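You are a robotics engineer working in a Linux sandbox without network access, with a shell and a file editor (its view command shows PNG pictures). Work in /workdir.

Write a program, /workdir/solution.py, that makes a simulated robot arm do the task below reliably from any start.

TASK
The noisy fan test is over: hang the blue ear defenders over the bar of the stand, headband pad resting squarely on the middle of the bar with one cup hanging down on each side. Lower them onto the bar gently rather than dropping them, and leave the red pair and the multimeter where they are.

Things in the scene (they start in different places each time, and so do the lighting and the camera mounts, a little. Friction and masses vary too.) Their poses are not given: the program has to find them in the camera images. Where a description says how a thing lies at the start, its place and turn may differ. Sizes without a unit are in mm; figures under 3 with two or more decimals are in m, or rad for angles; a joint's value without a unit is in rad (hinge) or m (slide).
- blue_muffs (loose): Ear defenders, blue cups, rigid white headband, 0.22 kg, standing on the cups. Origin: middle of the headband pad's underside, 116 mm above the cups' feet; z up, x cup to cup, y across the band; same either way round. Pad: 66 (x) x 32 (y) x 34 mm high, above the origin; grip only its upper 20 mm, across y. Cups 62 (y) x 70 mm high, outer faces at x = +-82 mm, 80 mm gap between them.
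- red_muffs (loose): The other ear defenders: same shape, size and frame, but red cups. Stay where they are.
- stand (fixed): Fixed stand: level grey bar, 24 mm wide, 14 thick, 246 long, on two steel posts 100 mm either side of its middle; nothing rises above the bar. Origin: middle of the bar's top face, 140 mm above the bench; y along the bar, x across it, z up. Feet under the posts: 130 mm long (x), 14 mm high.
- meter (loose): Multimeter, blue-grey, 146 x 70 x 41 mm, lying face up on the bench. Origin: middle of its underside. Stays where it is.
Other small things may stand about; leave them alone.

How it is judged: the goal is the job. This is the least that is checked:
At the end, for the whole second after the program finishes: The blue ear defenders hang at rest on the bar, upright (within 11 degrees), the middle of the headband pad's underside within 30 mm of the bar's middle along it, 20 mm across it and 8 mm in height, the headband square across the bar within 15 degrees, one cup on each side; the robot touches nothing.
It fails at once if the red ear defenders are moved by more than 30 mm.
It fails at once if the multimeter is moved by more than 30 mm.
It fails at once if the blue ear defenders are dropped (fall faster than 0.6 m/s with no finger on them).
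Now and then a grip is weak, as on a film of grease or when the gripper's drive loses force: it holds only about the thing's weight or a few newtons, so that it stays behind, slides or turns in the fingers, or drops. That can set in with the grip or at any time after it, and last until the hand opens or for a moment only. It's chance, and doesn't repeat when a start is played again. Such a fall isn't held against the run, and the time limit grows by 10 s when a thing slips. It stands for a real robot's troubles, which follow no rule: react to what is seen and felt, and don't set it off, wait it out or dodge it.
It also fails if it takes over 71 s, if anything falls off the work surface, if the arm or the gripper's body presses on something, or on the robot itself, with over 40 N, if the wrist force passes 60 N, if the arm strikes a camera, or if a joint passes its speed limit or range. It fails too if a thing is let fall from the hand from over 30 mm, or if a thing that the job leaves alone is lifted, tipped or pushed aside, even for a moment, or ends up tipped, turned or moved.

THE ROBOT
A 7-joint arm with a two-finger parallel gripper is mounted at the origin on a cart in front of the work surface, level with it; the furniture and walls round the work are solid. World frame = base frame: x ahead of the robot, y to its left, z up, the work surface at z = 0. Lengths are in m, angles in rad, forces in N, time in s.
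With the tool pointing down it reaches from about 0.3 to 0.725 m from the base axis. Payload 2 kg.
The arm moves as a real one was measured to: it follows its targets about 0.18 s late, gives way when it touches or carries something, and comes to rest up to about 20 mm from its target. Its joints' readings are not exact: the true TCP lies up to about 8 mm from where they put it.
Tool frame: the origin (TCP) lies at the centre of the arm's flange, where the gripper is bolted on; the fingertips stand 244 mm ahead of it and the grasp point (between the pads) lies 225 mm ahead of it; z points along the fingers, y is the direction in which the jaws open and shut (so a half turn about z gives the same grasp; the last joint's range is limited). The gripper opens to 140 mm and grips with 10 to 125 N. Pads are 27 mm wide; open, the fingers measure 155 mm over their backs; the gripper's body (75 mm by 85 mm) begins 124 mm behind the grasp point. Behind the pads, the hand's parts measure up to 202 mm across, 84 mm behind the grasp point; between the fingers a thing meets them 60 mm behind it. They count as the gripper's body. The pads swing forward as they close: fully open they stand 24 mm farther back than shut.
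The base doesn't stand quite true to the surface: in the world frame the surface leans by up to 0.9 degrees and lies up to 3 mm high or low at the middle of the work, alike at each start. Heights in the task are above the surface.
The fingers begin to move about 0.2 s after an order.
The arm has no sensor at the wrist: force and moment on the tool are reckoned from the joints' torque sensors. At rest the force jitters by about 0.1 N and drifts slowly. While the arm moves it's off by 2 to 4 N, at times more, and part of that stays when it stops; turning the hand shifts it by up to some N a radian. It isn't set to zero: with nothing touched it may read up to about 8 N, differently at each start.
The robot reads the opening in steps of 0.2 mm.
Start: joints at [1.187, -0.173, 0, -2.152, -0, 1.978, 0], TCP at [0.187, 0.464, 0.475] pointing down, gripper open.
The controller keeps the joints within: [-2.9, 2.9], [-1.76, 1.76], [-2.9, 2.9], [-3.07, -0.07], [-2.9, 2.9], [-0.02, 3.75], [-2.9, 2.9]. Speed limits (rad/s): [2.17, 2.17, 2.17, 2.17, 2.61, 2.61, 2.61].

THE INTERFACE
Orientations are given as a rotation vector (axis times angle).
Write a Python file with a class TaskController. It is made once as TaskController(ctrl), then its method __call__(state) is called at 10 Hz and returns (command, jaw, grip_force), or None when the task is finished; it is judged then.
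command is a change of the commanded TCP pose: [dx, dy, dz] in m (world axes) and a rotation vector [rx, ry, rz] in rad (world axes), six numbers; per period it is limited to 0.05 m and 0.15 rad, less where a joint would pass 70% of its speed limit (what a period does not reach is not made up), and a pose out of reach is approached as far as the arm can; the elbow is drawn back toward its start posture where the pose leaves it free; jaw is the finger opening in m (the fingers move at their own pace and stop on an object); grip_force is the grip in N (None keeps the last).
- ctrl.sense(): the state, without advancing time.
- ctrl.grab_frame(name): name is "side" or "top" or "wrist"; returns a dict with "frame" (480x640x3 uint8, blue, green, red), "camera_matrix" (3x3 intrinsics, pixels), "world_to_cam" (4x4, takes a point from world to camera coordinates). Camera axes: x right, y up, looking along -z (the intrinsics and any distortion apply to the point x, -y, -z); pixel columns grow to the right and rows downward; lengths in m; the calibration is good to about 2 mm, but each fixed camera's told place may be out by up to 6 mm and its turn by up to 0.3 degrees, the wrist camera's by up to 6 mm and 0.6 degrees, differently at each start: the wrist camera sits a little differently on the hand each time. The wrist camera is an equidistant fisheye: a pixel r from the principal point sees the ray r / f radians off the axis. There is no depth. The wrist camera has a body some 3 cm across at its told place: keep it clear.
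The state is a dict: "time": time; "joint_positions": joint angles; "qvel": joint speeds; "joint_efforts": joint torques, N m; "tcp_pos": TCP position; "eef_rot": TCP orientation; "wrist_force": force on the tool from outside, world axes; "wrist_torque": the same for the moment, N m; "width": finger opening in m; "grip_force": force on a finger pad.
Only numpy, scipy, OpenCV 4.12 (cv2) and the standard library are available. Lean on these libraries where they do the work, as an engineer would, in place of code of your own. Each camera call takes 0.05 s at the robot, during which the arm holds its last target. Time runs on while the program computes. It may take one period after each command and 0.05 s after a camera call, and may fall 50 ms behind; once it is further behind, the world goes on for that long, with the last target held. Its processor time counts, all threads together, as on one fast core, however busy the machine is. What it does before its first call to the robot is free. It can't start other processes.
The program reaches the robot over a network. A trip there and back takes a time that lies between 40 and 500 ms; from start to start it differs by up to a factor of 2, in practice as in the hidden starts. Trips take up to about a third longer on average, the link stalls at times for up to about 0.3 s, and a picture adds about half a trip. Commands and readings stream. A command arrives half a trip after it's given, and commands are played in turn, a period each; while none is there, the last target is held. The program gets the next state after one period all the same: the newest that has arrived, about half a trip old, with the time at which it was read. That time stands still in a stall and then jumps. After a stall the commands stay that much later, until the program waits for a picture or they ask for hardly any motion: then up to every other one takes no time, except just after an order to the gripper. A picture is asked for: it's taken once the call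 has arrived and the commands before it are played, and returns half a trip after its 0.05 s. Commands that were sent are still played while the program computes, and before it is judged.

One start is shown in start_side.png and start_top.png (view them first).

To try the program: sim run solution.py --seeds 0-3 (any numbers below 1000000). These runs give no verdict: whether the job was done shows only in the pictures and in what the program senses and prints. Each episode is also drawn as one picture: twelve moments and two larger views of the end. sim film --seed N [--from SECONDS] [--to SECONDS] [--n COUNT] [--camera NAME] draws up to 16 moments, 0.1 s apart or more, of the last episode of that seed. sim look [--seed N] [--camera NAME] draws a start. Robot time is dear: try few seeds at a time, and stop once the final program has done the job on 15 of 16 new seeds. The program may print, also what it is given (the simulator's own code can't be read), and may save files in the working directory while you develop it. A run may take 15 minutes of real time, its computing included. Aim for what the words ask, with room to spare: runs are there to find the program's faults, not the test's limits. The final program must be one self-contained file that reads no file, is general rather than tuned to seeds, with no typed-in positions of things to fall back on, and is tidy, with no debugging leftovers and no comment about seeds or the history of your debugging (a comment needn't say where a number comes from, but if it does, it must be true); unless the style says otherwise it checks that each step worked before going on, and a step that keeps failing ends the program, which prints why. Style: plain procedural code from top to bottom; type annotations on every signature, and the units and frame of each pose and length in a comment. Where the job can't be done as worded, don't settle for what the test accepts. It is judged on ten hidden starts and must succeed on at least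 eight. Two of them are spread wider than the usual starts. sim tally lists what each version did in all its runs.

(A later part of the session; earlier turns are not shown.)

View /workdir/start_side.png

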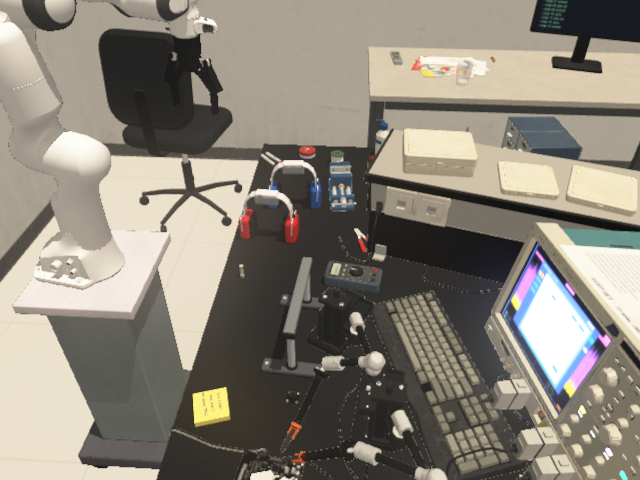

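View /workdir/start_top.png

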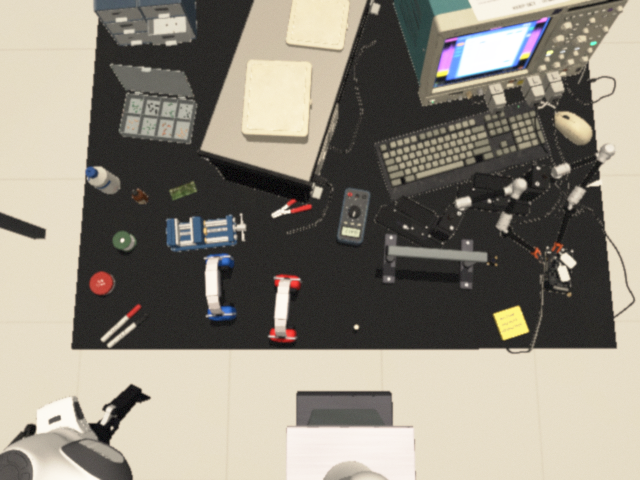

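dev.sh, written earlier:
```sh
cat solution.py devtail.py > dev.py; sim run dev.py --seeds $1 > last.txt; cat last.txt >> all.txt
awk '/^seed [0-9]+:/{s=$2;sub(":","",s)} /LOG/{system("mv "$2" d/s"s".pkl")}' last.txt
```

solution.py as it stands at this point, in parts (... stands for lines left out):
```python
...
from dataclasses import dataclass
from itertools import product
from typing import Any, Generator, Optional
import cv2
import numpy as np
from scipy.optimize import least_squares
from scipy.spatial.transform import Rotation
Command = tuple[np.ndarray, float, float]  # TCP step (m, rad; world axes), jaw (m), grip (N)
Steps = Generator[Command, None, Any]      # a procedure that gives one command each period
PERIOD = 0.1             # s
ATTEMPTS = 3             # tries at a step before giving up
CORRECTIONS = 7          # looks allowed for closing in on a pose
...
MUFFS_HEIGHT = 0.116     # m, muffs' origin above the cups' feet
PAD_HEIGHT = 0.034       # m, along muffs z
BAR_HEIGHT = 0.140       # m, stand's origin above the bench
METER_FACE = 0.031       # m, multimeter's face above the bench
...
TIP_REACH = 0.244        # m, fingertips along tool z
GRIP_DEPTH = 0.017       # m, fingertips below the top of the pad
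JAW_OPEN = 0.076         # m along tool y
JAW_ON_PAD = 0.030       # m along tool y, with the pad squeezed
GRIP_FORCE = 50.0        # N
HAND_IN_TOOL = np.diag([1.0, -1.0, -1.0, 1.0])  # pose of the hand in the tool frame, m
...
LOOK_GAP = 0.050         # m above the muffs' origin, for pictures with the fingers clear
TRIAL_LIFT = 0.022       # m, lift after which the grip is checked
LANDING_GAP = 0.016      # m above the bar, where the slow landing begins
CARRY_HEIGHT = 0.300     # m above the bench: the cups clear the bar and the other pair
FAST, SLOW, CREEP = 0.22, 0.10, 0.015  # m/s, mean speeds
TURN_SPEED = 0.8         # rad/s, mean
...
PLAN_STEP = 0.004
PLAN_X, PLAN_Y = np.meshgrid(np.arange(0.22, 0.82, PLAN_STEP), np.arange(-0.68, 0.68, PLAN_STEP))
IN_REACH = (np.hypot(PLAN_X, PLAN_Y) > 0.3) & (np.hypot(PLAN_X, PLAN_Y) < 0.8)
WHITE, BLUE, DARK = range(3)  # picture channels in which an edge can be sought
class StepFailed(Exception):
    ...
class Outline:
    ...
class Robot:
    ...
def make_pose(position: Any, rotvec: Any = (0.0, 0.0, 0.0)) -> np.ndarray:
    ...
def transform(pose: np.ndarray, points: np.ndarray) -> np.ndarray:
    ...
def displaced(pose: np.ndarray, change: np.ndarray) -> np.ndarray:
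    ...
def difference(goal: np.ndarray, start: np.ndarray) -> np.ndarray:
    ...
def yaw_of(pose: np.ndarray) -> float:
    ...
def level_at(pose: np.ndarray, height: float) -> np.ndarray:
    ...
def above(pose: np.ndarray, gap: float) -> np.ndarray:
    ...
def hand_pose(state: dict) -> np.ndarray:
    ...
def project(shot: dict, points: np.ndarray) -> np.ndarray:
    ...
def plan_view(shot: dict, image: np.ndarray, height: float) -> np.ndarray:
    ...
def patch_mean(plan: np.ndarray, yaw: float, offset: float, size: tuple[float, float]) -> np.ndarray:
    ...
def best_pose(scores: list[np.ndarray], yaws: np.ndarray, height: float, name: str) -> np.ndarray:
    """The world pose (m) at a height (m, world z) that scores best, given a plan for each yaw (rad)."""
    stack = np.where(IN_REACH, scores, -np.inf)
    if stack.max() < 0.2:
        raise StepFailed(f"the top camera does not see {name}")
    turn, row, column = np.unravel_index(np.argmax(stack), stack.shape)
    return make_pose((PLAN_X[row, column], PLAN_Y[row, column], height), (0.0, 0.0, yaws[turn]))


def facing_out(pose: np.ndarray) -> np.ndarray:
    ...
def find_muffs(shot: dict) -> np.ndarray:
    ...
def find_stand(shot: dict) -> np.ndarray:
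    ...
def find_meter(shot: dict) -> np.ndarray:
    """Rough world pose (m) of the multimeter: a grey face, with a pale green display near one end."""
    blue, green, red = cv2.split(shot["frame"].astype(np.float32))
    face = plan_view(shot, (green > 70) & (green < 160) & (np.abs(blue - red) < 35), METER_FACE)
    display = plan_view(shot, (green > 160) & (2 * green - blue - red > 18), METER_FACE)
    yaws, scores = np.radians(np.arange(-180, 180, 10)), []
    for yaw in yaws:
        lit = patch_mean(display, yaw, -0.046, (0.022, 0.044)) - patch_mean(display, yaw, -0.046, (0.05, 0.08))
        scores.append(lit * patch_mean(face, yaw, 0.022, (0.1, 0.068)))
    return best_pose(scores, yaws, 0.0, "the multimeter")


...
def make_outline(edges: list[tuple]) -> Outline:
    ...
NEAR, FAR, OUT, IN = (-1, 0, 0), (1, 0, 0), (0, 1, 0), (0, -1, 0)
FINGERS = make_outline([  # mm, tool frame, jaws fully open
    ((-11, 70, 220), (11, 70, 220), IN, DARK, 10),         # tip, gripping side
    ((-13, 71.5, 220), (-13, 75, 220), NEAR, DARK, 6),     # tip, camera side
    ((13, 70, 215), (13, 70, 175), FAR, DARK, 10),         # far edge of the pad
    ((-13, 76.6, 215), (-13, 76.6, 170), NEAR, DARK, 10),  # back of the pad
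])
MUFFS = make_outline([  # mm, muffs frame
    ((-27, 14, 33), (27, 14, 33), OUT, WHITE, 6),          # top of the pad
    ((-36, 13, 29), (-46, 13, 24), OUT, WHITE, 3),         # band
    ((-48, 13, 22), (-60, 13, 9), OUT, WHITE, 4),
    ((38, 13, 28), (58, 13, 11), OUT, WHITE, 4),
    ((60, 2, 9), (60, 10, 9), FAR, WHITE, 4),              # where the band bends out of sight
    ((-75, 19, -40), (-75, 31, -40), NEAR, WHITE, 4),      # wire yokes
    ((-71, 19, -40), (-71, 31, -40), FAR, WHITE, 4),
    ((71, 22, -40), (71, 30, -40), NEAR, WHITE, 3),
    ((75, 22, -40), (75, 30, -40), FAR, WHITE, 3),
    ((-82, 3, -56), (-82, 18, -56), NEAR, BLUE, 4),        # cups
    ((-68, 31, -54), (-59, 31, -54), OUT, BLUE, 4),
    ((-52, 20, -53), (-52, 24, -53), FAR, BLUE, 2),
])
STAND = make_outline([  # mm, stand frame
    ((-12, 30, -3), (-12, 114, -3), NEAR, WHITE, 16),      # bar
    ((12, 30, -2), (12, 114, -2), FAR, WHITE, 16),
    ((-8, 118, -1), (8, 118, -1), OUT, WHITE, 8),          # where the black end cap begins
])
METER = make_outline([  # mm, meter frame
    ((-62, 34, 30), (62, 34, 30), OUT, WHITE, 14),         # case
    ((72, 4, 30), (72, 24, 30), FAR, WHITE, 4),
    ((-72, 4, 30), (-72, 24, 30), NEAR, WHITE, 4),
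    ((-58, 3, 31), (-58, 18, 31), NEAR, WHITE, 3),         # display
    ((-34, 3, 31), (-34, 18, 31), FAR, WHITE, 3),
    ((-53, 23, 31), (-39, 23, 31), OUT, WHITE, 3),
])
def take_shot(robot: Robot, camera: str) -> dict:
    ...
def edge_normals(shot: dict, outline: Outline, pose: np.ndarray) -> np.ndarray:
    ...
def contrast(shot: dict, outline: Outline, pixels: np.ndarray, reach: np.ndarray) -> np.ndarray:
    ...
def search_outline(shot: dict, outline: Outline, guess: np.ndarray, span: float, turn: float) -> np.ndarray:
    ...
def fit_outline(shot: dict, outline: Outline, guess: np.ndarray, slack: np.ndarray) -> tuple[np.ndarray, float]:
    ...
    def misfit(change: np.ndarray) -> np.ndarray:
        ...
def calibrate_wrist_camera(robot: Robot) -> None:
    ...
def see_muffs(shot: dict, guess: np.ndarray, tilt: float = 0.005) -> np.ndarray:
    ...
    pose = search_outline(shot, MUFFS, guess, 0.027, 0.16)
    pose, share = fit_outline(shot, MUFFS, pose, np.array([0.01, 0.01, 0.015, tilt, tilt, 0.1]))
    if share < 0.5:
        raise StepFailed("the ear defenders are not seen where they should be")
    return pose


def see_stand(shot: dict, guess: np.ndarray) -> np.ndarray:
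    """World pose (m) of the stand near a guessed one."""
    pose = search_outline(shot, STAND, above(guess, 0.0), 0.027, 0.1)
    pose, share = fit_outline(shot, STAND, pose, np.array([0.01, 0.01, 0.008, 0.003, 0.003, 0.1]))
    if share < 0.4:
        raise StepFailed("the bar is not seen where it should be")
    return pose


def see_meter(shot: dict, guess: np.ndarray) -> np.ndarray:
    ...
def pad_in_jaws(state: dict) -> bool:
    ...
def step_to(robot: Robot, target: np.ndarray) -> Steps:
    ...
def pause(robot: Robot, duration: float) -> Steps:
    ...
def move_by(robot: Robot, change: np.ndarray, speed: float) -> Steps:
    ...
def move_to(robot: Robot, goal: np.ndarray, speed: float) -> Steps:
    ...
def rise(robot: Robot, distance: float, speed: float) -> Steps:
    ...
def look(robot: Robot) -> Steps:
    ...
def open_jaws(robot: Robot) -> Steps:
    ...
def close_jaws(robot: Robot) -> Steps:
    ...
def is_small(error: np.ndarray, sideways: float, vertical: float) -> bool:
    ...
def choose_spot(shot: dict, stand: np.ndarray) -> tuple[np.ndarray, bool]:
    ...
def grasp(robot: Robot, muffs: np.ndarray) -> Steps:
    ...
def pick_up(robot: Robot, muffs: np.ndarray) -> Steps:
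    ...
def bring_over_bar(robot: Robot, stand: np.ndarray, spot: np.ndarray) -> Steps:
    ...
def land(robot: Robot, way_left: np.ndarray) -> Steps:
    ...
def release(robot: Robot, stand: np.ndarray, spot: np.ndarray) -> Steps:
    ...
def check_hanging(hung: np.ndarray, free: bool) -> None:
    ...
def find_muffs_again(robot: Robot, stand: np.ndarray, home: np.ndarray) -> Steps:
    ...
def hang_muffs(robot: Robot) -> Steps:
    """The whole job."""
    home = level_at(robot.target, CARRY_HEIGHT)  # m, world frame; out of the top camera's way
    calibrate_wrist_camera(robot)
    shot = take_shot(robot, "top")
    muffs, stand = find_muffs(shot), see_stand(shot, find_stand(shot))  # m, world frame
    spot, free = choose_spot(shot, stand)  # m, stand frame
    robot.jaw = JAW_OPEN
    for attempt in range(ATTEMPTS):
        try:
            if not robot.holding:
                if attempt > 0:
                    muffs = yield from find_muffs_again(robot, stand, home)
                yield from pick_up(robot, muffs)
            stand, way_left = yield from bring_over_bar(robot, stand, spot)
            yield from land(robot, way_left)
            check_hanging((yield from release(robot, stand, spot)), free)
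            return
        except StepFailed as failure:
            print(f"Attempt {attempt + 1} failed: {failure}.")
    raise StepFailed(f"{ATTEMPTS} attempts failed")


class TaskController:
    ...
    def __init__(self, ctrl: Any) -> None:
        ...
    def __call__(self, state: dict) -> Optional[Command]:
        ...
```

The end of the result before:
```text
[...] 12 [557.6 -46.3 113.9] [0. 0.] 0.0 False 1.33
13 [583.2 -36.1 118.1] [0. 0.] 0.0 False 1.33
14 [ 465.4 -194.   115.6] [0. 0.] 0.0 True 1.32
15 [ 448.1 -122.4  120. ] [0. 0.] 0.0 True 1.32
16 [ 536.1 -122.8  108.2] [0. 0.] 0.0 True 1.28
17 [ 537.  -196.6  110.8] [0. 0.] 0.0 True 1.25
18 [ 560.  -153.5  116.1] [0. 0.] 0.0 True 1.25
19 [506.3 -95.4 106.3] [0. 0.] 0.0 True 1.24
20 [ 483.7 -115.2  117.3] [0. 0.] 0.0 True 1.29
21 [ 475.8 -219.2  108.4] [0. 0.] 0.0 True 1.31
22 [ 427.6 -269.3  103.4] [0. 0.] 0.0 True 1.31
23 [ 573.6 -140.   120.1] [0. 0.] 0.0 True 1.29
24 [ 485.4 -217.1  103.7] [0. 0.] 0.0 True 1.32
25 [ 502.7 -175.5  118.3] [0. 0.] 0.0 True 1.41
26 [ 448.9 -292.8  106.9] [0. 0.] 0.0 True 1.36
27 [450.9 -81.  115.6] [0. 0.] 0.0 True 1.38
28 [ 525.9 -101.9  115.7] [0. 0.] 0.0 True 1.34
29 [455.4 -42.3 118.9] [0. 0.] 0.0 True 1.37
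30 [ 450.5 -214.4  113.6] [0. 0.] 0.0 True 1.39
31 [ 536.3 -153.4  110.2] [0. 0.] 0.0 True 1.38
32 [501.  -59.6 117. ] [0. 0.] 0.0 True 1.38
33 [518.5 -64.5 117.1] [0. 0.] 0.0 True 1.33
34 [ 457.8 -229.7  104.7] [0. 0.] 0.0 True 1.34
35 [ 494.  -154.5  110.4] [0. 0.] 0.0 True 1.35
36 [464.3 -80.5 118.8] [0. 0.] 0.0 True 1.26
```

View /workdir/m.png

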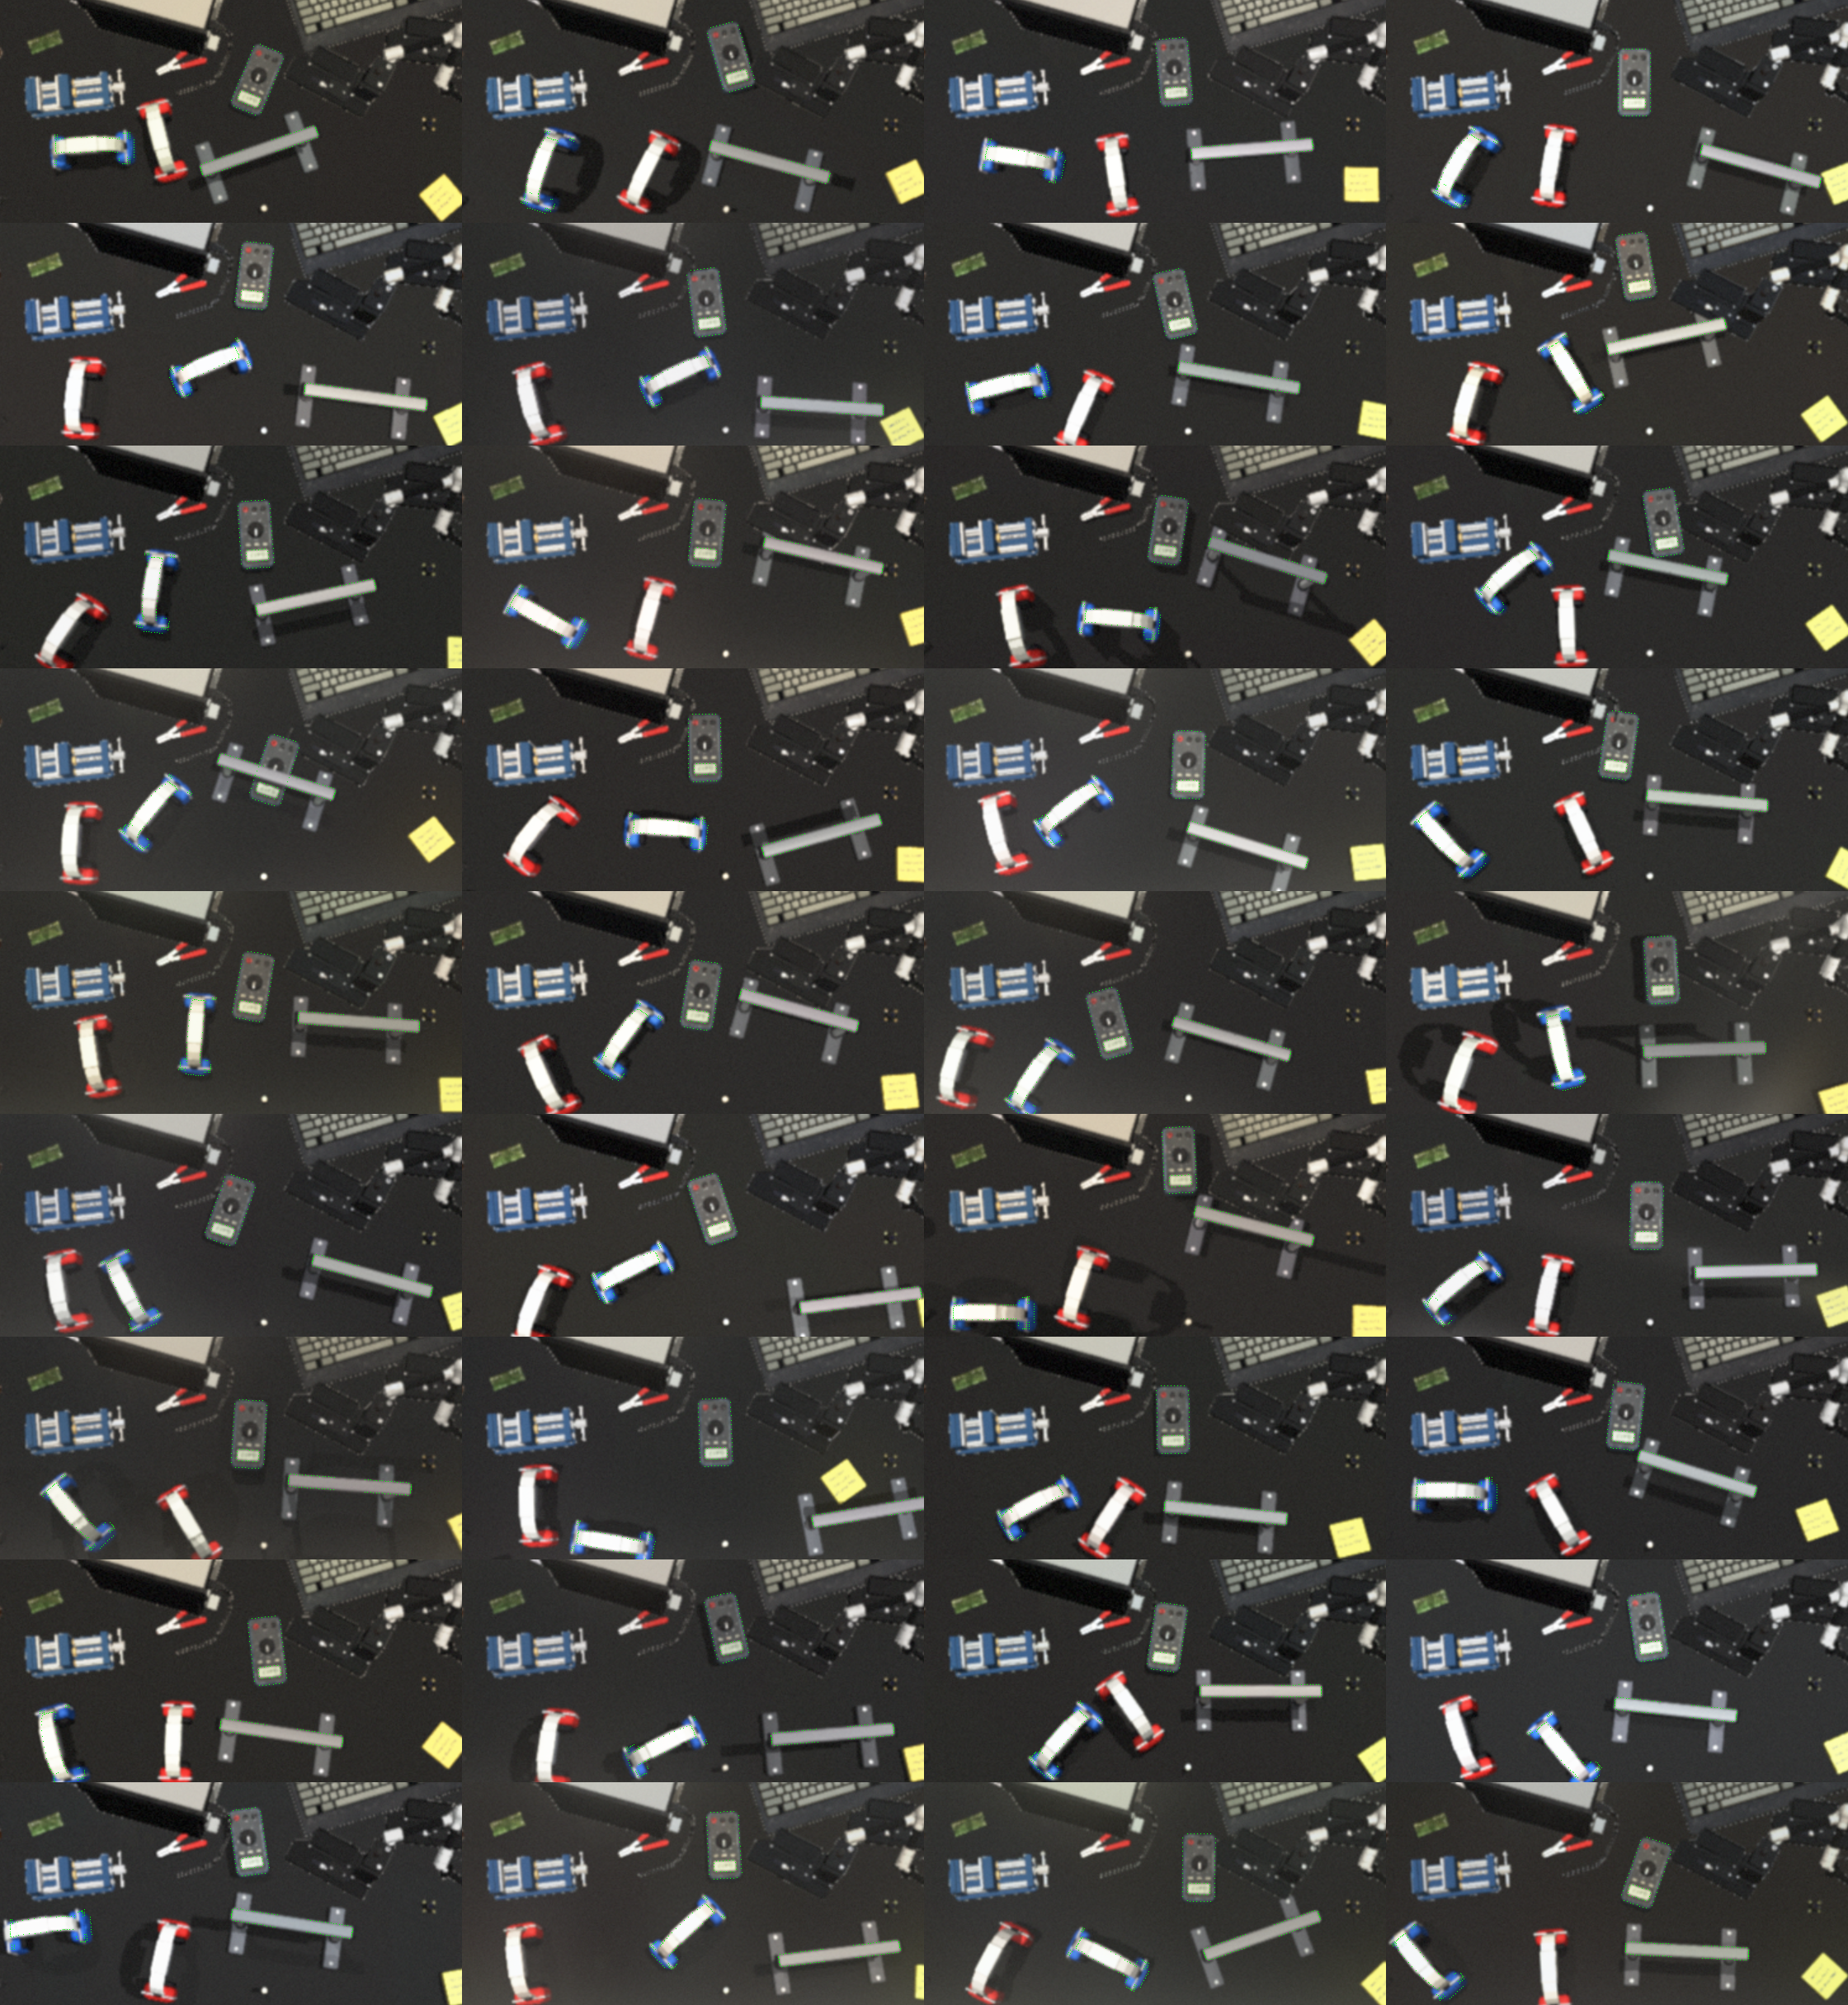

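```bash
cd /workdir; cat > ed3.py <<'E'
exec(open('edlib.py').read())
rep('''def see_stand(shot: dict, guess: np.ndarray) -> np.ndarray:
    """World pose (m) of the stand near a guessed one."""''','''def see_stand(shot: dict, guess: np.ndarray, height: float = 0.01) -> np.ndarray:
    """World pose (m) of the stand near a guessed one, which may be out by height (m, world z)."""''')
rep("[0.01, 0.01, 0.008, 0.003","[0.01, 0.01, height, 0.003")
rep("see_stand(shot, find_stand(shot))","see_stand(shot, find_stand(shot), height=1e-4)")
rep("stack.max() < 0.2","stack.max() < 0.15")
rep("- red > 18","- red > 14")
open('solution.py','w').write(s)
E
python3 ed3.py; bash dev.sh 1,3,4,5,12,13; cut -c1-175 last.txt
```

```text
seed 1: stopped at 0.48 s: the program stopped with an error, or used up its computing time (0.48 s)
  peaks (forces smoothed over 0.04 s; joint_speed as a share of its limit): {'wrist_N': 0.04, 'joint_speed': 0.0}
  printed:
    Traceback (most recent call last):
      File "/workdir/dev.py", line 652, in __call__
        r=super().__call__(st);_LOG.append(dict(st,target=s.robot.target,jaw=s.robot.jaw))
      File "/workdir/dev.py", line 626, in __call__
        return next(self.steps, None)
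      File "/workdir/dev.py", line 595, in hang_muffs
        calibrate_wrist_camera(robot)
        ~~~~~~~~~~~~~~~~~~~~~~^^^^^^^
      File "/workdir/dev.py", line 345, in calibrate_wrist_camera
        tool, share = fit_outline(shot, FINGERS, tool, np.array([0.005, 0.005, 0.005, 1e-4, 1e-4, 0.01]))
                      ~~~~~~~~~~~^^^^^^^^^^^^^^^^^^^^^^^^^^^^^^^^^^^^^^^^^^^^^^^^^^^^^^^^^^^^^^^^^^^^^^^^
      File "/workdir/dev.py", line 641, in fit_outline
        _FIT.append((len(_FR)-1,n,p,project(shot,transform(p,outline.points)),shot['world_to_cam'],shot['hand'],guess))
                                                                                                   ~~~~^^^^^^^^
    KeyError: 'hand'
      0.3 FINGERS w [191.1 464.8 476.5] inhand [ 2.6 -3.1  2.9] [-0.  -0.   0.2] sh 1.00 F [-0.2 -3.4 -1.1] w 140.0 g 0
seed 3: stopped at 0.47 s: the program stopped with an error, or used up its computing time (0.47 s)
  peaks (forces smoothed over 0.04 s; joint_speed as a share of its limit): {'wrist_N': 0.04, 'joint_speed': 0.0}
  printed:
    Traceback (most recent call last):
      File "/workdir/dev.py", line 652, in __call__
        r=super().__call__(st);_LOG.append(dict(st,target=s.robot.target,jaw=s.robot.jaw))
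      File "/workdir/dev.py", line 626, in __call__
        return next(self.steps, None)
      File "/workdir/dev.py", line 595, in hang_muffs
        calibrate_wrist_camera(robot)
        ~~~~~~~~~~~~~~~~~~~~~~^^^^^^^
      File "/workdir/dev.py", line 345, in calibrate_wrist_camera
        tool, share = fit_outline(shot, FINGERS, tool, np.array([0.005, 0.005, 0.005, 1e-4, 1e-4, 0.01]))
                      ~~~~~~~~~~~^^^^^^^^^^^^^^^^^^^^^^^^^^^^^^^^^^^^^^^^^^^^^^^^^^^^^^^^^^^^^^^^^^^^^^^^
      File "/workdir/dev.py", line 641, in fit_outline
        _FIT.append((len(_FR)-1,n,p,project(shot,transform(p,outline.points)),shot['world_to_cam'],shot['hand'],guess))
                                                                                                   ~~~~^^^^^^^^
    KeyError: 'hand'
      0.3 FINGERS w [186.3 463.8 478.4] inhand [-0.2  1.   4.8] [-0.   0.   0.1] sh 1.00 F [1.3 0.9 1.9] w 140.0 g 0
seed 4: stopped at 0.54 s: the program stopped with an error, or used up its computing time (0.54 s)
  peaks (forces smoothed over 0.04 s; joint_speed as a share of its limit): {'wrist_N': 0.04, 'joint_speed': 0.0}
  printed:
    Traceback (most recent call last):
      File "/workdir/dev.py", line 652, in __call__
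        r=super().__call__(st);_LOG.append(dict(st,target=s.robot.target,jaw=s.robot.jaw))
      File "/workdir/dev.py", line 626, in __call__
        return next(self.steps, None)
      File "/workdir/dev.py", line 595, in hang_muffs
        calibrate_wrist_camera(robot)
        ~~~~~~~~~~~~~~~~~~~~~~^^^^^^^
      File "/workdir/dev.py", line 345, in calibrate_wrist_camera
        tool, share = fit_outline(shot, FINGERS, tool, np.array([0.005, 0.005, 0.005, 1e-4, 1e-4, 0.01]))
                      ~~~~~~~~~~~^^^^^^^^^^^^^^^^^^^^^^^^^^^^^^^^^^^^^^^^^^^^^^^^^^^^^^^^^^^^^^^^^^^^^^^^
      File "/workdir/dev.py", line 641, in fit_outline
        _FIT.append((len(_FR)-1,n,p,project(shot,transform(p,outline.points)),shot['world_to_cam'],shot['hand'],guess))
                                                                                                   ~~~~^^^^^^^^
    KeyError: 'hand'
      0.4 FINGERS w [185.8 462.8 471. ] inhand [-1.2  1.  -2.6] [-0.   0.   0.3] sh 0.99 F [-4.7 -1.1 -1. ] w 140.0 g 0
seed 5: stopped at 0.73 s: the program stopped with an error, or used up its computing time (0.73 s)
  peaks (forces smoothed over 0.04 s; joint_speed as a share of its limit): {'wrist_N': 0.04, 'joint_speed': 0.0}
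  printed:
    Traceback (most recent call last):
      File "/workdir/dev.py", line 652, in __call__
        r=super().__call__(st);_LOG.append(dict(st,target=s.robot.target,jaw=s.robot.jaw))
      File "/workdir/dev.py", line 626, in __call__
        return next(self.steps, None)
      File "/workdir/dev.py", line 595, in hang_muffs
        calibrate_wrist_camera(robot)
        ~~~~~~~~~~~~~~~~~~~~~~^^^^^^^
      File "/workdir/dev.py", line 345, in calibrate_wrist_camera
        tool, share = fit_outline(shot, FINGERS, tool, np.array([0.005, 0.005, 0.005, 1e-4, 1e-4, 0.01]))
                      ~~~~~~~~~~~^^^^^^^^^^^^^^^^^^^^^^^^^^^^^^^^^^^^^^^^^^^^^^^^^^^^^^^^^^^^^^^^^^^^^^^^
      File "/workdir/dev.py", line 641, in fit_outline
        _FIT.append((len(_FR)-1,n,p,project(shot,transform(p,outline.points)),shot['world_to_cam'],shot['hand'],guess))
                                                                                                   ~~~~^^^^^^^^
    KeyError: 'hand'
      0.5 FINGERS w [183.1 460.4 473.6] inhand [-4.5  2.6  0. ] [ 0.   0.  -0.4] sh 0.99 F [-0.4 -2.4 -0.8] w 140.0 g 0
seed 12: stopped at 0.70 s: the program stopped with an error, or used up its computing time (0.7 s)
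  peaks (forces smoothed over 0.04 s; joint_speed as a share of its limit): {'wrist_N': 0.04, 'joint_speed': 0.0}
  printed:
    Traceback (most recent call last):
      File "/workdir/dev.py", line 652, in __call__
        r=super().__call__(st);_LOG.append(dict(st,target=s.robot.target,jaw=s.robot.jaw))
      File "/workdir/dev.py", line 626, in __call__
        return next(self.steps, None)
      File "/workdir/dev.py", line 595, in hang_muffs
        calibrate_wrist_camera(robot)
        ~~~~~~~~~~~~~~~~~~~~~~^^^^^^^
      File "/workdir/dev.py", line 345, in calibrate_wrist_camera
        tool, share = fit_outline(shot, FINGERS, tool, np.array([0.005, 0.005, 0.005, 1e-4, 1e-4, 0.01]))
                      ~~~~~~~~~~~^^^^^^^^^^^^^^^^^^^^^^^^^^^^^^^^^^^^^^^^^^^^^^^^^^^^^^^^^^^^^^^^^^^^^^^^
      File "/workdir/dev.py", line 641, in fit_outline
        _FIT.append((len(_FR)-1,n,p,project(shot,transform(p,outline.points)),shot['world_to_cam'],shot['hand'],guess))
                                                                                                   ~~~~^^^^^^^^
    KeyError: 'hand'
      0.5 FINGERS w [186.3 462.3 479.5] inhand [-1.6  0.3  6. ] [ 0.   0.  -0.3] sh 0.90 F [ 2.7  3.  -0.8] w 140.0 g 0
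seed 13: stopped at 0.54 s: the program stopped with an error, or used up its computing time (0.54 s)
  peaks (forces smoothed over 0.04 s; joint_speed as a share of its limit): {'wrist_N': 0.04, 'joint_speed': 0.0}
  printed:
    Traceback (most recent call last):
      File "/workdir/dev.py", line 652, in __call__
        r=super().__call__(st);_LOG.append(dict(st,target=s.robot.target,jaw=s.robot.jaw))
      File "/workdir/dev.py", line 626, in __call__
        return next(self.steps, None)
      File "/workdir/dev.py", line 595, in hang_muffs
        calibrate_wrist_camera(robot)
        ~~~~~~~~~~~~~~~~~~~~~~^^^^^^^
      File "/workdir/dev.py", line 345, in calibrate_wrist_camera
        tool, share = fit_outline(shot, FINGERS, tool, np.array([0.005, 0.005, 0.005, 1e-4, 1e-4, 0.01]))
                      ~~~~~~~~~~~^^^^^^^^^^^^^^^^^^^^^^^^^^^^^^^^^^^^^^^^^^^^^^^^^^^^^^^^^^^^^^^^^^^^^^^^
      File "/workdir/dev.py", line 641, in fit_outline
        _FIT.append((len(_FR)-1,n,p,project(shot,transform(p,outline.points)),shot['world_to_cam'],shot['hand'],guess))
                                                                                                   ~~~~^^^^^^^^
    KeyError: 'hand'
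      0.4 FINGERS w [183.  465.3 478. ] inhand [-0.1  4.6  4.5] [ 0.   0.  -0.3] sh 1.00 F [-2.1  4.9  1.2] w 140.0 g 0
6 run
mv: missing destination file operand after 'd/s1.pkl'
Try 'mv --help' for more information.
mv: missing destination file operand after 'd/s3.pkl'
Try 'mv --help' for more information.
mv: missing destination file operand after 'd/s4.pkl'
Try 'mv --help' for more information.
mv: missing destination file operand after 'd/s5.pkl'
Try 'mv --help' for more information.
mv: missing destination file operand after 'd/s12.pkl'
Try 'mv --help' for more information.
mv: missing destination file operand after 'd/s13.pkl'
Try 'mv --help' for more information.
```

```bash
cd /workdir; sed -i "s/shot\['hand'\]/shot.get('hand',np.eye(4))/g" devtail.py; sed -i 's|/LOG/|/^ *LOG /|' dev.sh; bash dev.sh 1; cut -c1-175 last.txt; grep -q Traceback last.txt || { bash dev.sh 3,4,12,13; cut -c1-190 last.txt; }
```

```text
seed 1: ran (29.87 s, 2.51 s of it while the program computed)
  peaks (forces smoothed over 0.04 s; joint_speed as a share of its limit): {'wrist_N': 3.68, 'joint_speed': 0.43}
  printed:
      0.3 FINGERS w [191.1 464.8 476.5] inhand [ 2.6 -3.1  2.9] [-0.  -0.   0.2] sh 1.00 F [-0.2 -3.4 -1.1] w 140.0 g 0
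      0.9 STAND w [498.1   0.  140. ] inhand [498.1   0.  140. ] [ 0.  0. 18.] sh 1.00 F [-0.2 -3.3 -0.9] w 140.0 g 0
      0.9 METER w [660.   -3.9  -0. ] inhand [660.   -3.9  -0. ] [ -0.    0.  -24.2] sh 1.00 F [-0.2 -3.3 -0.9] w 140.0 g 0
      5.8 MUFFS w [524.5 331.  117.4] inhand [  2.5 -12.4 -45.1] [-1.5 -1.   5.9] sh 0.93 F [ 1.4 -0.6  1.3] w 76.0 g 0
      7.3 MUFFS w [524.2 330.7 117.9] inhand [  0.4  -0.4 -31.3] [-0.9  0.2  0.3] sh 0.99 F [ 2.7 -0.8  0.1] w 76.0 g 0
      8.9 MUFFS w [524.  331.  117.9] inhand [-1.2  0.2  1.5] [-1.2  0.4  0. ] sh 0.97 F [ 1.  -1.1  0.6] w 76.0 g 0
      11.4 MUFFS w [526.3 335.7 131.4] inhand [-1.3 -0.5  1.2] [-0.4  1.3  0. ] sh 0.90 F [ 2.8 -1.  -3.5] w 28.9 g 49
      15.4 STAND w [508.8 -12.5 135.1] inhand [  11.5  -38.  -158.3] [-1.1 -1.2  0.8] sh 0.80 F [-3.2 -2.5 -2.7] w 28.9 g 49
      15.4 MUFFS w [488.1  16.9 295.8] inhand [-1.9 -0.5  1.4] [-0.6  0.3  0. ] sh 0.89 F [-3.2 -2.5 -2.7] w 28.9 g 49
      17.0 STAND w [508.1 -13.  135.3] inhand [   0.8  -18.  -160.1] [-0.2  0.4  2.1] sh 0.89 F [-5.1 -3.2 -2.5] w 28.9 g 49
      17.0 MUFFS w [499.5   1.9 296.8] inhand [-1.9 -0.5  1.4] [-0.6  0.2 -0. ] sh 0.84 F [-5.1 -3.2 -2.5] w 28.9 g 49
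      19.6 STAND w [507.1 -10.6 136.6] inhand [  4.1  -9.8 -14.2] [0.5 0.1 0.1] sh 0.79 F [-2.5 -5.5 -2. ] w 28.9 g 49
      19.6 MUFFS w [498.2  -3.8 152. ] inhand [-1.9 -0.5  1.3] [-0.6  0.2  0.1] sh 0.78 F [-2.5 -5.5 -2. ] w 28.9 g 49
      21.1 STAND w [507.7 -10.5 136.5] inhand [  2.1 -17.2 -14.2] [-0.5  0.4  0.4] sh 0.74 F [-2.4 -6.5 -3.1] w 28.9 g 49
      21.1 MUFFS w [498.2   3.7 152.1] inhand [-1.9 -0.5  1.3] [-0.6  0.2  0. ] sh 0.76 F [-2.4 -6.5 -3.1] w 28.9 g 49
      28.3 STAND w [507.8 -11.7 136. ] inhand [-10.  -15.3 -57.6] [-0.2  1.5 -0.4] sh 0.86 F [-2.5 -2.9 -1.1] w 76.0 g 0
      28.3 MUFFS w [501.8   2.5 135.6] inhand [-10.7   0.2 -58. ] [-0.5  1.3 -0.1] sh 0.94 F [-2.5 -2.9 -1.1] w 76.0 g 0
    Done: the ear defenders hang -0.8 mm across, 15.5 mm along and -0.4 mm above the bar's middle, turned 0.3 and tilted 0.3 degrees.
    LOG /workdir/d/r_6472158556.pkl
seed 1 drawn, picture: /workdir/pics/film_12_1.png
1 run
seed 3: ran (33.41 s, 2.7 s of it while the program computed)
  peaks (forces smoothed over 0.04 s; joint_speed as a share of its limit): {'wrist_N': 4.36, 'joint_speed': 0.35}
  printed:
      0.3 FINGERS w [186.3 463.8 478.4] inhand [-0.2  1.   4.8] [-0.   0.   0.1] sh 1.00 F [1.3 0.9 1.9] w 140.0 g 0
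      0.8 STAND w [ 504.3 -144.5  140. ] inhand [ 504.3 -144.5  140. ] [0.  0.  3.3] sh 1.00 F [1.4 0.8 1.8] w 140.0 g 0
      0.8 METER w [682.5  -1.3  -0. ] inhand [682.5  -1.3  -0. ] [0.  0.  3.6] sh 0.98 F [1.4 0.8 1.8] w 140.0 g 0
      5.7 MUFFS w [503.  319.4 117.1] inhand [ 17.9  -6.1 -45.8] [-1.  -1.4  5.6] sh 0.97 F [2.1 0.5 0.1] w 76.0 g 0
      7.3 MUFFS w [503.2 319.4 117.8] inhand [  1.8  -2.9 -29.2] [-0.9  0.1  0. ] sh 0.97 F [0.7 0.6 2.3] w 76.0 g 0
      8.8 MUFFS w [502.9 319.7 117.3] inhand [-2.3  1.9 -0.6] [-0.9  0.1  0.1] sh 0.84 F [ 0.8 -0.3  0.4] w 76.0 g 0
      10.1 MUFFS w [503.1 319.6 117.7] inhand [-3.4  0.9  0.1] [-1.3  0.3 -0.1] sh 0.96 F [ 0.8 -0.1  0.4] w 76.0 g 0
      11.4 MUFFS w [503.  319.6 117.6] inhand [-3.   0.   2.1] [-1.4  0.3  0. ] sh 0.92 F [0.9 0.2 0.5] w 76.0 g 0
      12.6 MUFFS w [503.1 319.6 117.6] inhand [-1.7 -0.9 -0.1] [-1.3  0.3 -0.3] sh 0.94 F [ 1.1  0.8 -0.5] w 76.0 g 0
      15.1 MUFFS w [503.4 321.  132.1] inhand [-1.3 -0.7 -0.3] [-1.1  0.8 -0.2] sh 0.88 F [-0.6  0.6 -4.9] w 28.9 g 49
      19.4 STAND w [ 507.3 -146.5  133.1] inhand [  14.8   -8.8 -157. ] [-0.6 -0.8  0.5] sh 0.89 F [ 1.5 -0.2 -2.8] w 28.7 g 50
      19.4 MUFFS w [ 493.3 -140.7  287.5] inhand [-1.  -0.3 -2.9] [-0.3  0.1 -0.1] sh 0.88 F [ 1.5 -0.2 -2.8] w 28.7 g 50
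      21.9 STAND w [ 506.8 -144.5  134.2] inhand [ -3.6   6.7 -20.8] [ 0.7 -0.6  1.5] sh 0.79 F [ 1.4 -1.9 -0.8] w 28.7 g 50
      21.9 MUFFS w [ 509.9 -151.1  152.4] inhand [-1.2 -0.2 -2.7] [-0.1  0.1 -0.1] sh 0.91 F [ 1.4 -1.9 -0.8] w 28.7 g 50
      23.4 STAND w [ 507.  -144.5  134.4] inhand [ -4.2   1.1 -15.9] [-0.1 -0.2  0.5] sh 0.79 F [ 2.7 -1.7 -1.2] w 28.7 g 50
      23.4 MUFFS w [ 510.3 -145.7  147.5] inhand [-1.1 -0.3 -2.8] [-0.3  0.1 -0.1] sh 0.91 F [ 2.7 -1.7 -1.2] w 28.7 g 50
      24.7 STAND w [ 507.3 -144.5  134.3] inhand [ -1.6  -0.2 -18.9] [-0.3  0.1 -0.1] sh 0.68 F [ 2.4 -0.7 -2.2] w 28.7 g 50
      24.7 MUFFS w [ 507.7 -144.6  150.4] inhand [-1.1 -0.3 -2.8] [-0.3  0.2 -0.1] sh 0.89 F [ 2.4 -0.7 -2.2] w 28.7 g 50
      31.8 STAND w [ 507.  -145.5  133.8] inhand [ -7.4  -0.8 -66.5] [ 0.2  2.2 -0.2] sh 0.82 F [ 2.1 -1.7 -0.5] w 76.0 g 0
      31.8 MUFFS w [ 503.8 -144.4  132.8] inhand [-10.5   0.7 -67.4] [ 0.1  2.5 -0.1] sh 0.97 F [ 2.1 -1.7 -0.5] w 76.0 g 0
    Done: the ear defenders hang -3.1 mm across, 1.5 mm along and -1.0 mm above the bar's middle, turned 0.1 and tilted 0.4 degrees.
    LOG /workdir/d/r_6500622091.pkl
seed 4: ran (33.55 s, 2.6 s of it while the program computed)
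  peaks (forces smoothed over 0.04 s; joint_speed as a share of its limit): {'wrist_N': 4.24, 'joint_speed': 0.36}
  printed:
      0.4 FINGERS w [185.8 462.8 471. ] inhand [-1.2  1.  -2.6] [-0.   0.   0.3] sh 0.99 F [-4.7 -1.1 -1. ] w 140.0 g 0
      0.9 STAND w [ 461.9 -224.2  140. ] inhand [ 461.9 -224.2  140. ] [  0.    0.  -17.3] sh 0.90 F [-4.5 -1.1 -0.9] w 140.0 g 0
      0.9 METER w [652.7   9.3  -0. ] inhand [652.7   9.3  -0. ] [ 0.   0.  -2.2] sh 0.98 F [-4.5 -1.1 -0.9] w 140.0 g 0
      6.6 MUFFS w [491.  349.1 118.2] inhand [  7.8   9.5 -44.6] [2.4 1.1 0.8] sh 0.97 F [-1.9  4.4 -0.4] w 76.0 g 0
      8.1 MUFFS w [490.9 349.  118.1] inhand [  0.6   0.6 -31.8] [1.  0.7 1.7] sh 0.98 F [-0.8  5.2 -2.2] w 76.0 g 0
      9.7 MUFFS w [490.7 349.2 117.7] inhand [-0.3 -0.6  1. ] [0.8 0.4 0.2] sh 0.91 F [-1.5  4.2  0.8] w 76.0 g 0
      12.3 MUFFS w [493.  352.9 129.2] inhand [ 0.2 -0.1  1.4] [0.3 0.5 0.3] sh 0.86 F [-0.4  5.6 -4.7] w 28.9 g 49
      17.3 STAND w [ 473.2 -233.   130.7] inhand [  27.6   -3.7 -160. ] [ 0.5 -1.   2.6] sh 0.82 F [-2.8  4.7 -3.5] w 28.9 g 49
      17.3 MUFFS w [ 450.8 -220.3  292.5] inhand [-0.4  0.   1.4] [0.2 0.1 0.3] sh 0.90 F [-2.8  4.7 -3.5] w 28.9 g 49
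      19.0 STAND w [ 472.2 -233.8  130.7] inhand [  -1.3    0.  -159.5] [ 0.2 -0.1  0.5] sh 0.94 F [-2.6  3.2 -4.2] w 28.9 g 49
      19.0 MUFFS w [ 473.5 -233.5  291.7] inhand [-0.4 -0.   1.5] [0.1 0.1 0.3] sh 0.88 F [-2.6  3.2 -4.2] w 28.9 g 49
      21.7 STAND w [ 472.5 -231.4  132.8] inhand [ -4.2   3.8 -16.4] [ 0.2 -0.2  0.3] sh 0.86 F [-4.6  4.7 -1.9] w 28.9 g 49
      21.7 MUFFS w [ 475.4 -236.1  150.2] inhand [-0.3 -0.   1.1] [0.1 0.  0.3] sh 0.87 F [-4.6  4.7 -1.9] w 28.9 g 49
      23.2 STAND w [ 472.5 -231.3  132.8] inhand [ -3.4   1.  -12.3] [ 0.1 -0.2  0.3] sh 0.82 F [-3.8  4.2 -2.5] w 28.9 g 49
      23.2 MUFFS w [ 475.1 -233.   146.3] inhand [-0.4 -0.   1.2] [ 0.1 -0.   0.3] sh 0.88 F [-3.8  4.2 -2.5] w 28.9 g 49
      24.5 STAND w [ 472.8 -231.5  132.8] inhand [ -1.4   0.1 -14.1] [ 0.1 -0.   0.2] sh 0.86 F [-3.9  4.2 -3.1] w 28.9 g 49
      24.5 MUFFS w [ 473.7 -231.8  148.1] inhand [-0.4 -0.   1.1] [0.1 0.  0.3] sh 0.87 F [-3.9  4.2 -3.1] w 28.9 g 49
      32.0 STAND w [ 472.6 -232.5  132.1] inhand [ -5.9  -0.9 -63.1] [0.3 2.1 0.3] sh 0.94 F [-2.9  3.1 -2.1] w 76.0 g 0
      32.0 MUFFS w [ 469.8 -231.   131.7] inhand [ -8.9  -0.1 -63.4] [0.5 2.1 0.3] sh 0.97 F [-2.9  3.1 -2.1] w 76.0 g 0
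    Done: the ear defenders hang -3.0 mm across, 0.8 mm along and -0.5 mm above the bar's middle, turned -0.0 and tilted 0.2 degrees.
    LOG /workdir/d/r_6501141565.pkl
seed 12: stopped at 71.00 s: out of time (71.0 s, 3.79 s of it while the program computed)
  peaks (forces smoothed over 0.04 s; joint_speed as a share of its limit): {'wrist_N': 4.31, 'joint_speed': 0.5}
  printed:
      0.5 FINGERS w [186.3 462.3 479.5] inhand [-1.6  0.3  6. ] [ 0.   0.  -0.3] sh 0.90 F [ 2.7  3.  -0.8] w 140.0 g 0
      1.2 STAND w [555.9 -48.9 140. ] inhand [555.9 -48.9 140. ] [  0.    0.  -13.2] sh 1.00 F [ 2.7  2.9 -0.9] w 140.0 g 0
      1.2 METER w [669.4 -50.2  -0. ] inhand [669.4 -50.2  -0. ] [0.  0.  7.2] sh 0.95 F [ 2.7  2.9 -0.9] w 140.0 g 0
      7.3 MUFFS w [556.1 251.3 116.2] inhand [  3.1   6.3 -46.4] [ 1.8  1.2 -1.1] sh 0.93 F [4.  3.9 1. ] w 76.0 g 0
      9.3 MUFFS w [556.2 251.9 116.4] inhand [-0.7  0.7  0.2] [0.8 0.8 0.1] sh 0.89 F [2.7 5.6 0.6] w 76.0 g 0
      12.3 MUFFS w [557.6 255.4 128.8] inhand [0.4 0.  0.7] [0.5 1.2 0.1] sh 0.91 F [ 3.2  6.2 -3.3] w 28.9 g 49
      16.4 STAND w [561.  -60.3 134. ] inhand [   9.1  -16.9 -157.5] [-0.4 -0.9  3.1] sh 0.79 F [ 0.6  6.  -3.2] w 28.9 g 49
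      16.4 MUFFS w [558.3 -43.2 291.8] inhand [-0.2  0.1  0. ] [0.6 0.3 0.1] sh 0.86 F [ 0.6  6.  -3.2] w 28.9 g 49
      19.3 STAND w [561.  -57.2 135.8] inhand [  7.2   4.2 -15.7] [ 0.6 -0.1  0.7] sh 0.60 F [ 2.   4.5 -2.3] w 28.9 g 49
      19.3 MUFFS w [552.9 -59.7 151.4] inhand [-0.3  0.  -0. ] [0.6 0.3 0. ] sh 0.84 F [ 2.   4.5 -2.3] w 28.9 g 49
      21.0 STAND w [560.7 -57.3 135.8] inhand [  3.5   0.2 -16.5] [ 0.5  0.5 -0.3] sh 0.66 F [ 2.3  5.1 -3.5] w 28.9 g 49
      21.0 MUFFS w [556.8 -56.6 152.2] inhand [-0.3 -0.  -0. ] [0.6 0.2 0.1] sh 0.83 F [ 2.3  5.1 -3.5] w 28.9 g 49
      22.6 STAND w [560.8 -57.4 136. ] inhand [  1.8   0.3 -14. ] [ 0.6  0.3 -0. ] sh 0.75 F [ 2.2  5.9 -3.5] w 28.9 g 49
      22.6 MUFFS w [558.6 -57.1 149.9] inhand [-0.3  0.  -0.1] [0.6 0.2 0. ] sh 0.83 F [ 2.2  5.9 -3.5] w 28.9 g 49
      29.4 STAND w [560.3 -59.1 135.2] inhand [-15.6  -2.3 -66.2] [ 0.4  1.7 -0.4] sh 0.78 F [ 2.7  5.5 -0.9] w 76.0 g 0
      29.4 MUFFS w [548.2 -57.  134. ] inhand [-27.9  -2.5 -67. ] [ 0.5 -1.8 -0.1] sh 0.99 F [ 2.7  5.5 -0.9] w 76.0 g 0
    Attempt 1 failed: the ear defenders hang badly, -12.3 mm across, -0.2 mm along and -1.2 mm above the bar's middle, turned 0.3 and tilted 3.5 degrees.
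      39.5 MUFFS w [547.1 -55.  134.4] inhand [  4.7  -1.9 -53.6] [ 1.7 -5.5  0.2] sh 0.98 F [1.2 3.8 1.7] w 76.0 g 0
      41.6 MUFFS w [545.6 -53.9 134.1] inhand [-1.5 -0.2  0.1] [ 0.5 -6.5  1.3] sh 0.90 F [ 0.5  7.1 -0.6] w 76.0 g 0
      44.5 MUFFS w [548.6 -53.1 144.8] inhand [-1.6 -0.2 -0.6] [ 0.2 -6.6  1. ] sh 0.86 F [ 0.9  5.8 -5.6] w 28.9 g 49
      47.2 STAND w [561.1 -60.5 134.4] inhand [   5.    -7.1 -154.3] [-0.3  0.   0.8] sh 0.85 F [ 0.5  5.2 -3.7] w 28.9 g 49
      47.2 MUFFS w [556.2 -53.1 288.5] inhand [-1.2 -0.2 -0.2] [ 0.2 -6.2  0.9] sh 0.91 F [ 0.5  5.2 -3.7] w 28.9 g 49
      50.1 STAND w [559.9 -57.7 135.6] inhand [  0.8   4.8 -19. ] [ 0.8 -7.3  0.9] sh 0.86 F [ 2.   6.4 -1.9] w 28.9 g 49
      50.1 MUFFS w [559.2 -62.4 154.4] inhand [-1.3 -0.2 -0.4] [ 0.2 -6.3  1. ] sh 0.90 F [ 2.   6.4 -1.9] w 28.9 g 49
      51.8 STAND w [560.2 -57.8 135.6] inhand [ -3.8   2.  -15. ] [ 0.7 -6.4  0.8] sh 0.85 F [ 1.5  5.5 -2.8] w 28.9 g 49
      51.8 MUFFS w [563.5 -60.5 149.8] inhand [-1.5 -0.2 -0.5] [ 0.2 -6.5  1. ] sh 0.90 F [ 1.5  5.5 -2.8] w 28.9 g 49
      53.4 STAND w [560.  -57.7 135.8] inhand [ -0.9   2.  -16.5] [ 0.6 -6.4  0.7] sh 0.86 F [ 2.   5.1 -3.9] w 28.9 g 49
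      53.4 MUFFS w [560.7 -59.9 151.7] inhand [-1.5 -0.2 -0.6] [ 0.3 -6.5  1. ] sh 0.90 F [ 2.   5.1 -3.9] w 28.9 g 49
      60.3 STAND w [560.3 -58.8 134.6] inhand [  3.4  -0.7 -67.9] [ 0.1 -4.8  0.9] sh 0.86 F [ 1.5  3.6 -1.6] w 76.0 g 0
      60.3 MUFFS w [544.5 -58.4 132.2] inhand [-11.9  -3.6 -71.6] [ 0.6 -7.5  2.1] sh 0.91 F [ 1.5  3.6 -1.6] w 76.0 g 0
    Attempt 2 failed: the ear defenders hang badly, -15.6 mm across, -2.6 mm along and -2.4 mm above the bar's middle, turned 1.2 and tilted 2.8 degrees.
      70.2 MUFFS w [543.6 -57.2 132.5] inhand [  0.9  -0.8 -55.5] [ 1.1 -7.4  1. ] sh 0.97 F [ 1.5  5.7 -0.6] w 76.0 g 0
seed 13: ran (25.99 s, 2.25 s of it while the program computed)
  peaks (forces smoothed over 0.04 s; joint_speed as a share of its limit): {'wrist_N': 6.02, 'joint_speed': 0.38}
  printed:
      0.4 FINGERS w [183.  465.3 478. ] inhand [-0.1  4.6  4.5] [ 0.   0.  -0.3] sh 1.00 F [-2.1  4.9  1.2] w 140.0 g 0
      0.9 STAND w [587.8 -41.7 140. ] inhand [587.8 -41.7 140. ] [ -0.    0.  -19.1] sh 1.00 F [-2.2  4.9  1.2] w 140.0 g 0
      0.9 METER w [620.8 -44.1  -0. ] inhand [620.8 -44.1  -0. ] [  0.    0.  -19.7] sh 0.87 F [-2.2  4.9  1.2] w 140.0 g 0
      6.7 MUFFS w [532.4 196.1 114.8] inhand [  0.1   4.6 -48.5] [2.7 1.5 3.3] sh 0.93 F [2.8 9.6 3.4] w 76.0 g 0
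      8.6 MUFFS w [532.2 196.4 115.4] inhand [ 0.7 -0.4  0.5] [1.2 1.  2. ] sh 0.92 F [3.  8.2 2.6] w 76.0 g 0
      9.9 MUFFS w [532.6 196.1 115.3] inhand [0.5 0.  0.6] [ 1.2  1.2 -0.1] sh 0.91 F [3.  7.6 1.8] w 76.0 g 0
      12.5 MUFFS w [535.7 198.6 128.8] inhand [ 0.9 -0.1  0.4] [0.7 1.4 0. ] sh 0.91 F [ 4.   7.3 -2.4] w 28.9 g 49
      16.4 STAND w [587.9 -48.2 133.9] inhand [   6.2   -9.1 -157.1] [-0.2  0.1  3. ] sh 0.88 F [ 2.4  7.5 -1.7] w 28.9 g 49
      16.4 MUFFS w [585.6 -38.  291.1] inhand [0.9 0.1 0.1] [0.7 1.3 0.2] sh 0.90 F [ 2.4  7.5 -1.7] w 28.9 g 49
      19.2 STAND w [588.1 -46.6 136.3] inhand [  2.7   0.8 -16.9] [ 0.6 -0.   0.4] sh 0.60 F [ 1.7  8.2 -0.2] w 28.9 g 49
      19.2 MUFFS w [586.  -46.5 153.4] inhand [0.7 0.  0.2] [0.7 1.2 0. ] sh 0.91 F [ 1.7  8.2 -0.2] w 28.9 g 49
      24.4 STAND w [587.8 -47.4 136. ] inhand [ -8.1  -2.4 -65.8] [ 0.2  2.7 -0.1] sh 0.88 F [1.2 7.2 0.8] w 76.0 g 0
      24.4 MUFFS w [584.5 -46.6 140.9] inhand [-11.2  -2.6 -60.7] [ 0.9 -1.8 -1.8] sh 1.00 F [1.2 7.2 0.8] w 76.0 g 0
    The multimeter lies where a cup should hang free. The ear defenders rest -3.3 mm across, -0.1 mm along and 4.9 mm above the bar's middle, turned -1.7 and tilted 4.6 degrees.
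    LOG /workdir/d/r_6495474018.pkl
seed 3 drawn, picture: /workdir/pics/film_16_3.png
seed 4 drawn, picture: /workdir/pics/film_16_4.png
seed 12 drawn, picture: /workdir/pics/film_16_12.png
seed 13 drawn, picture: /workdir/pics/film_16_13.png
4 run
```

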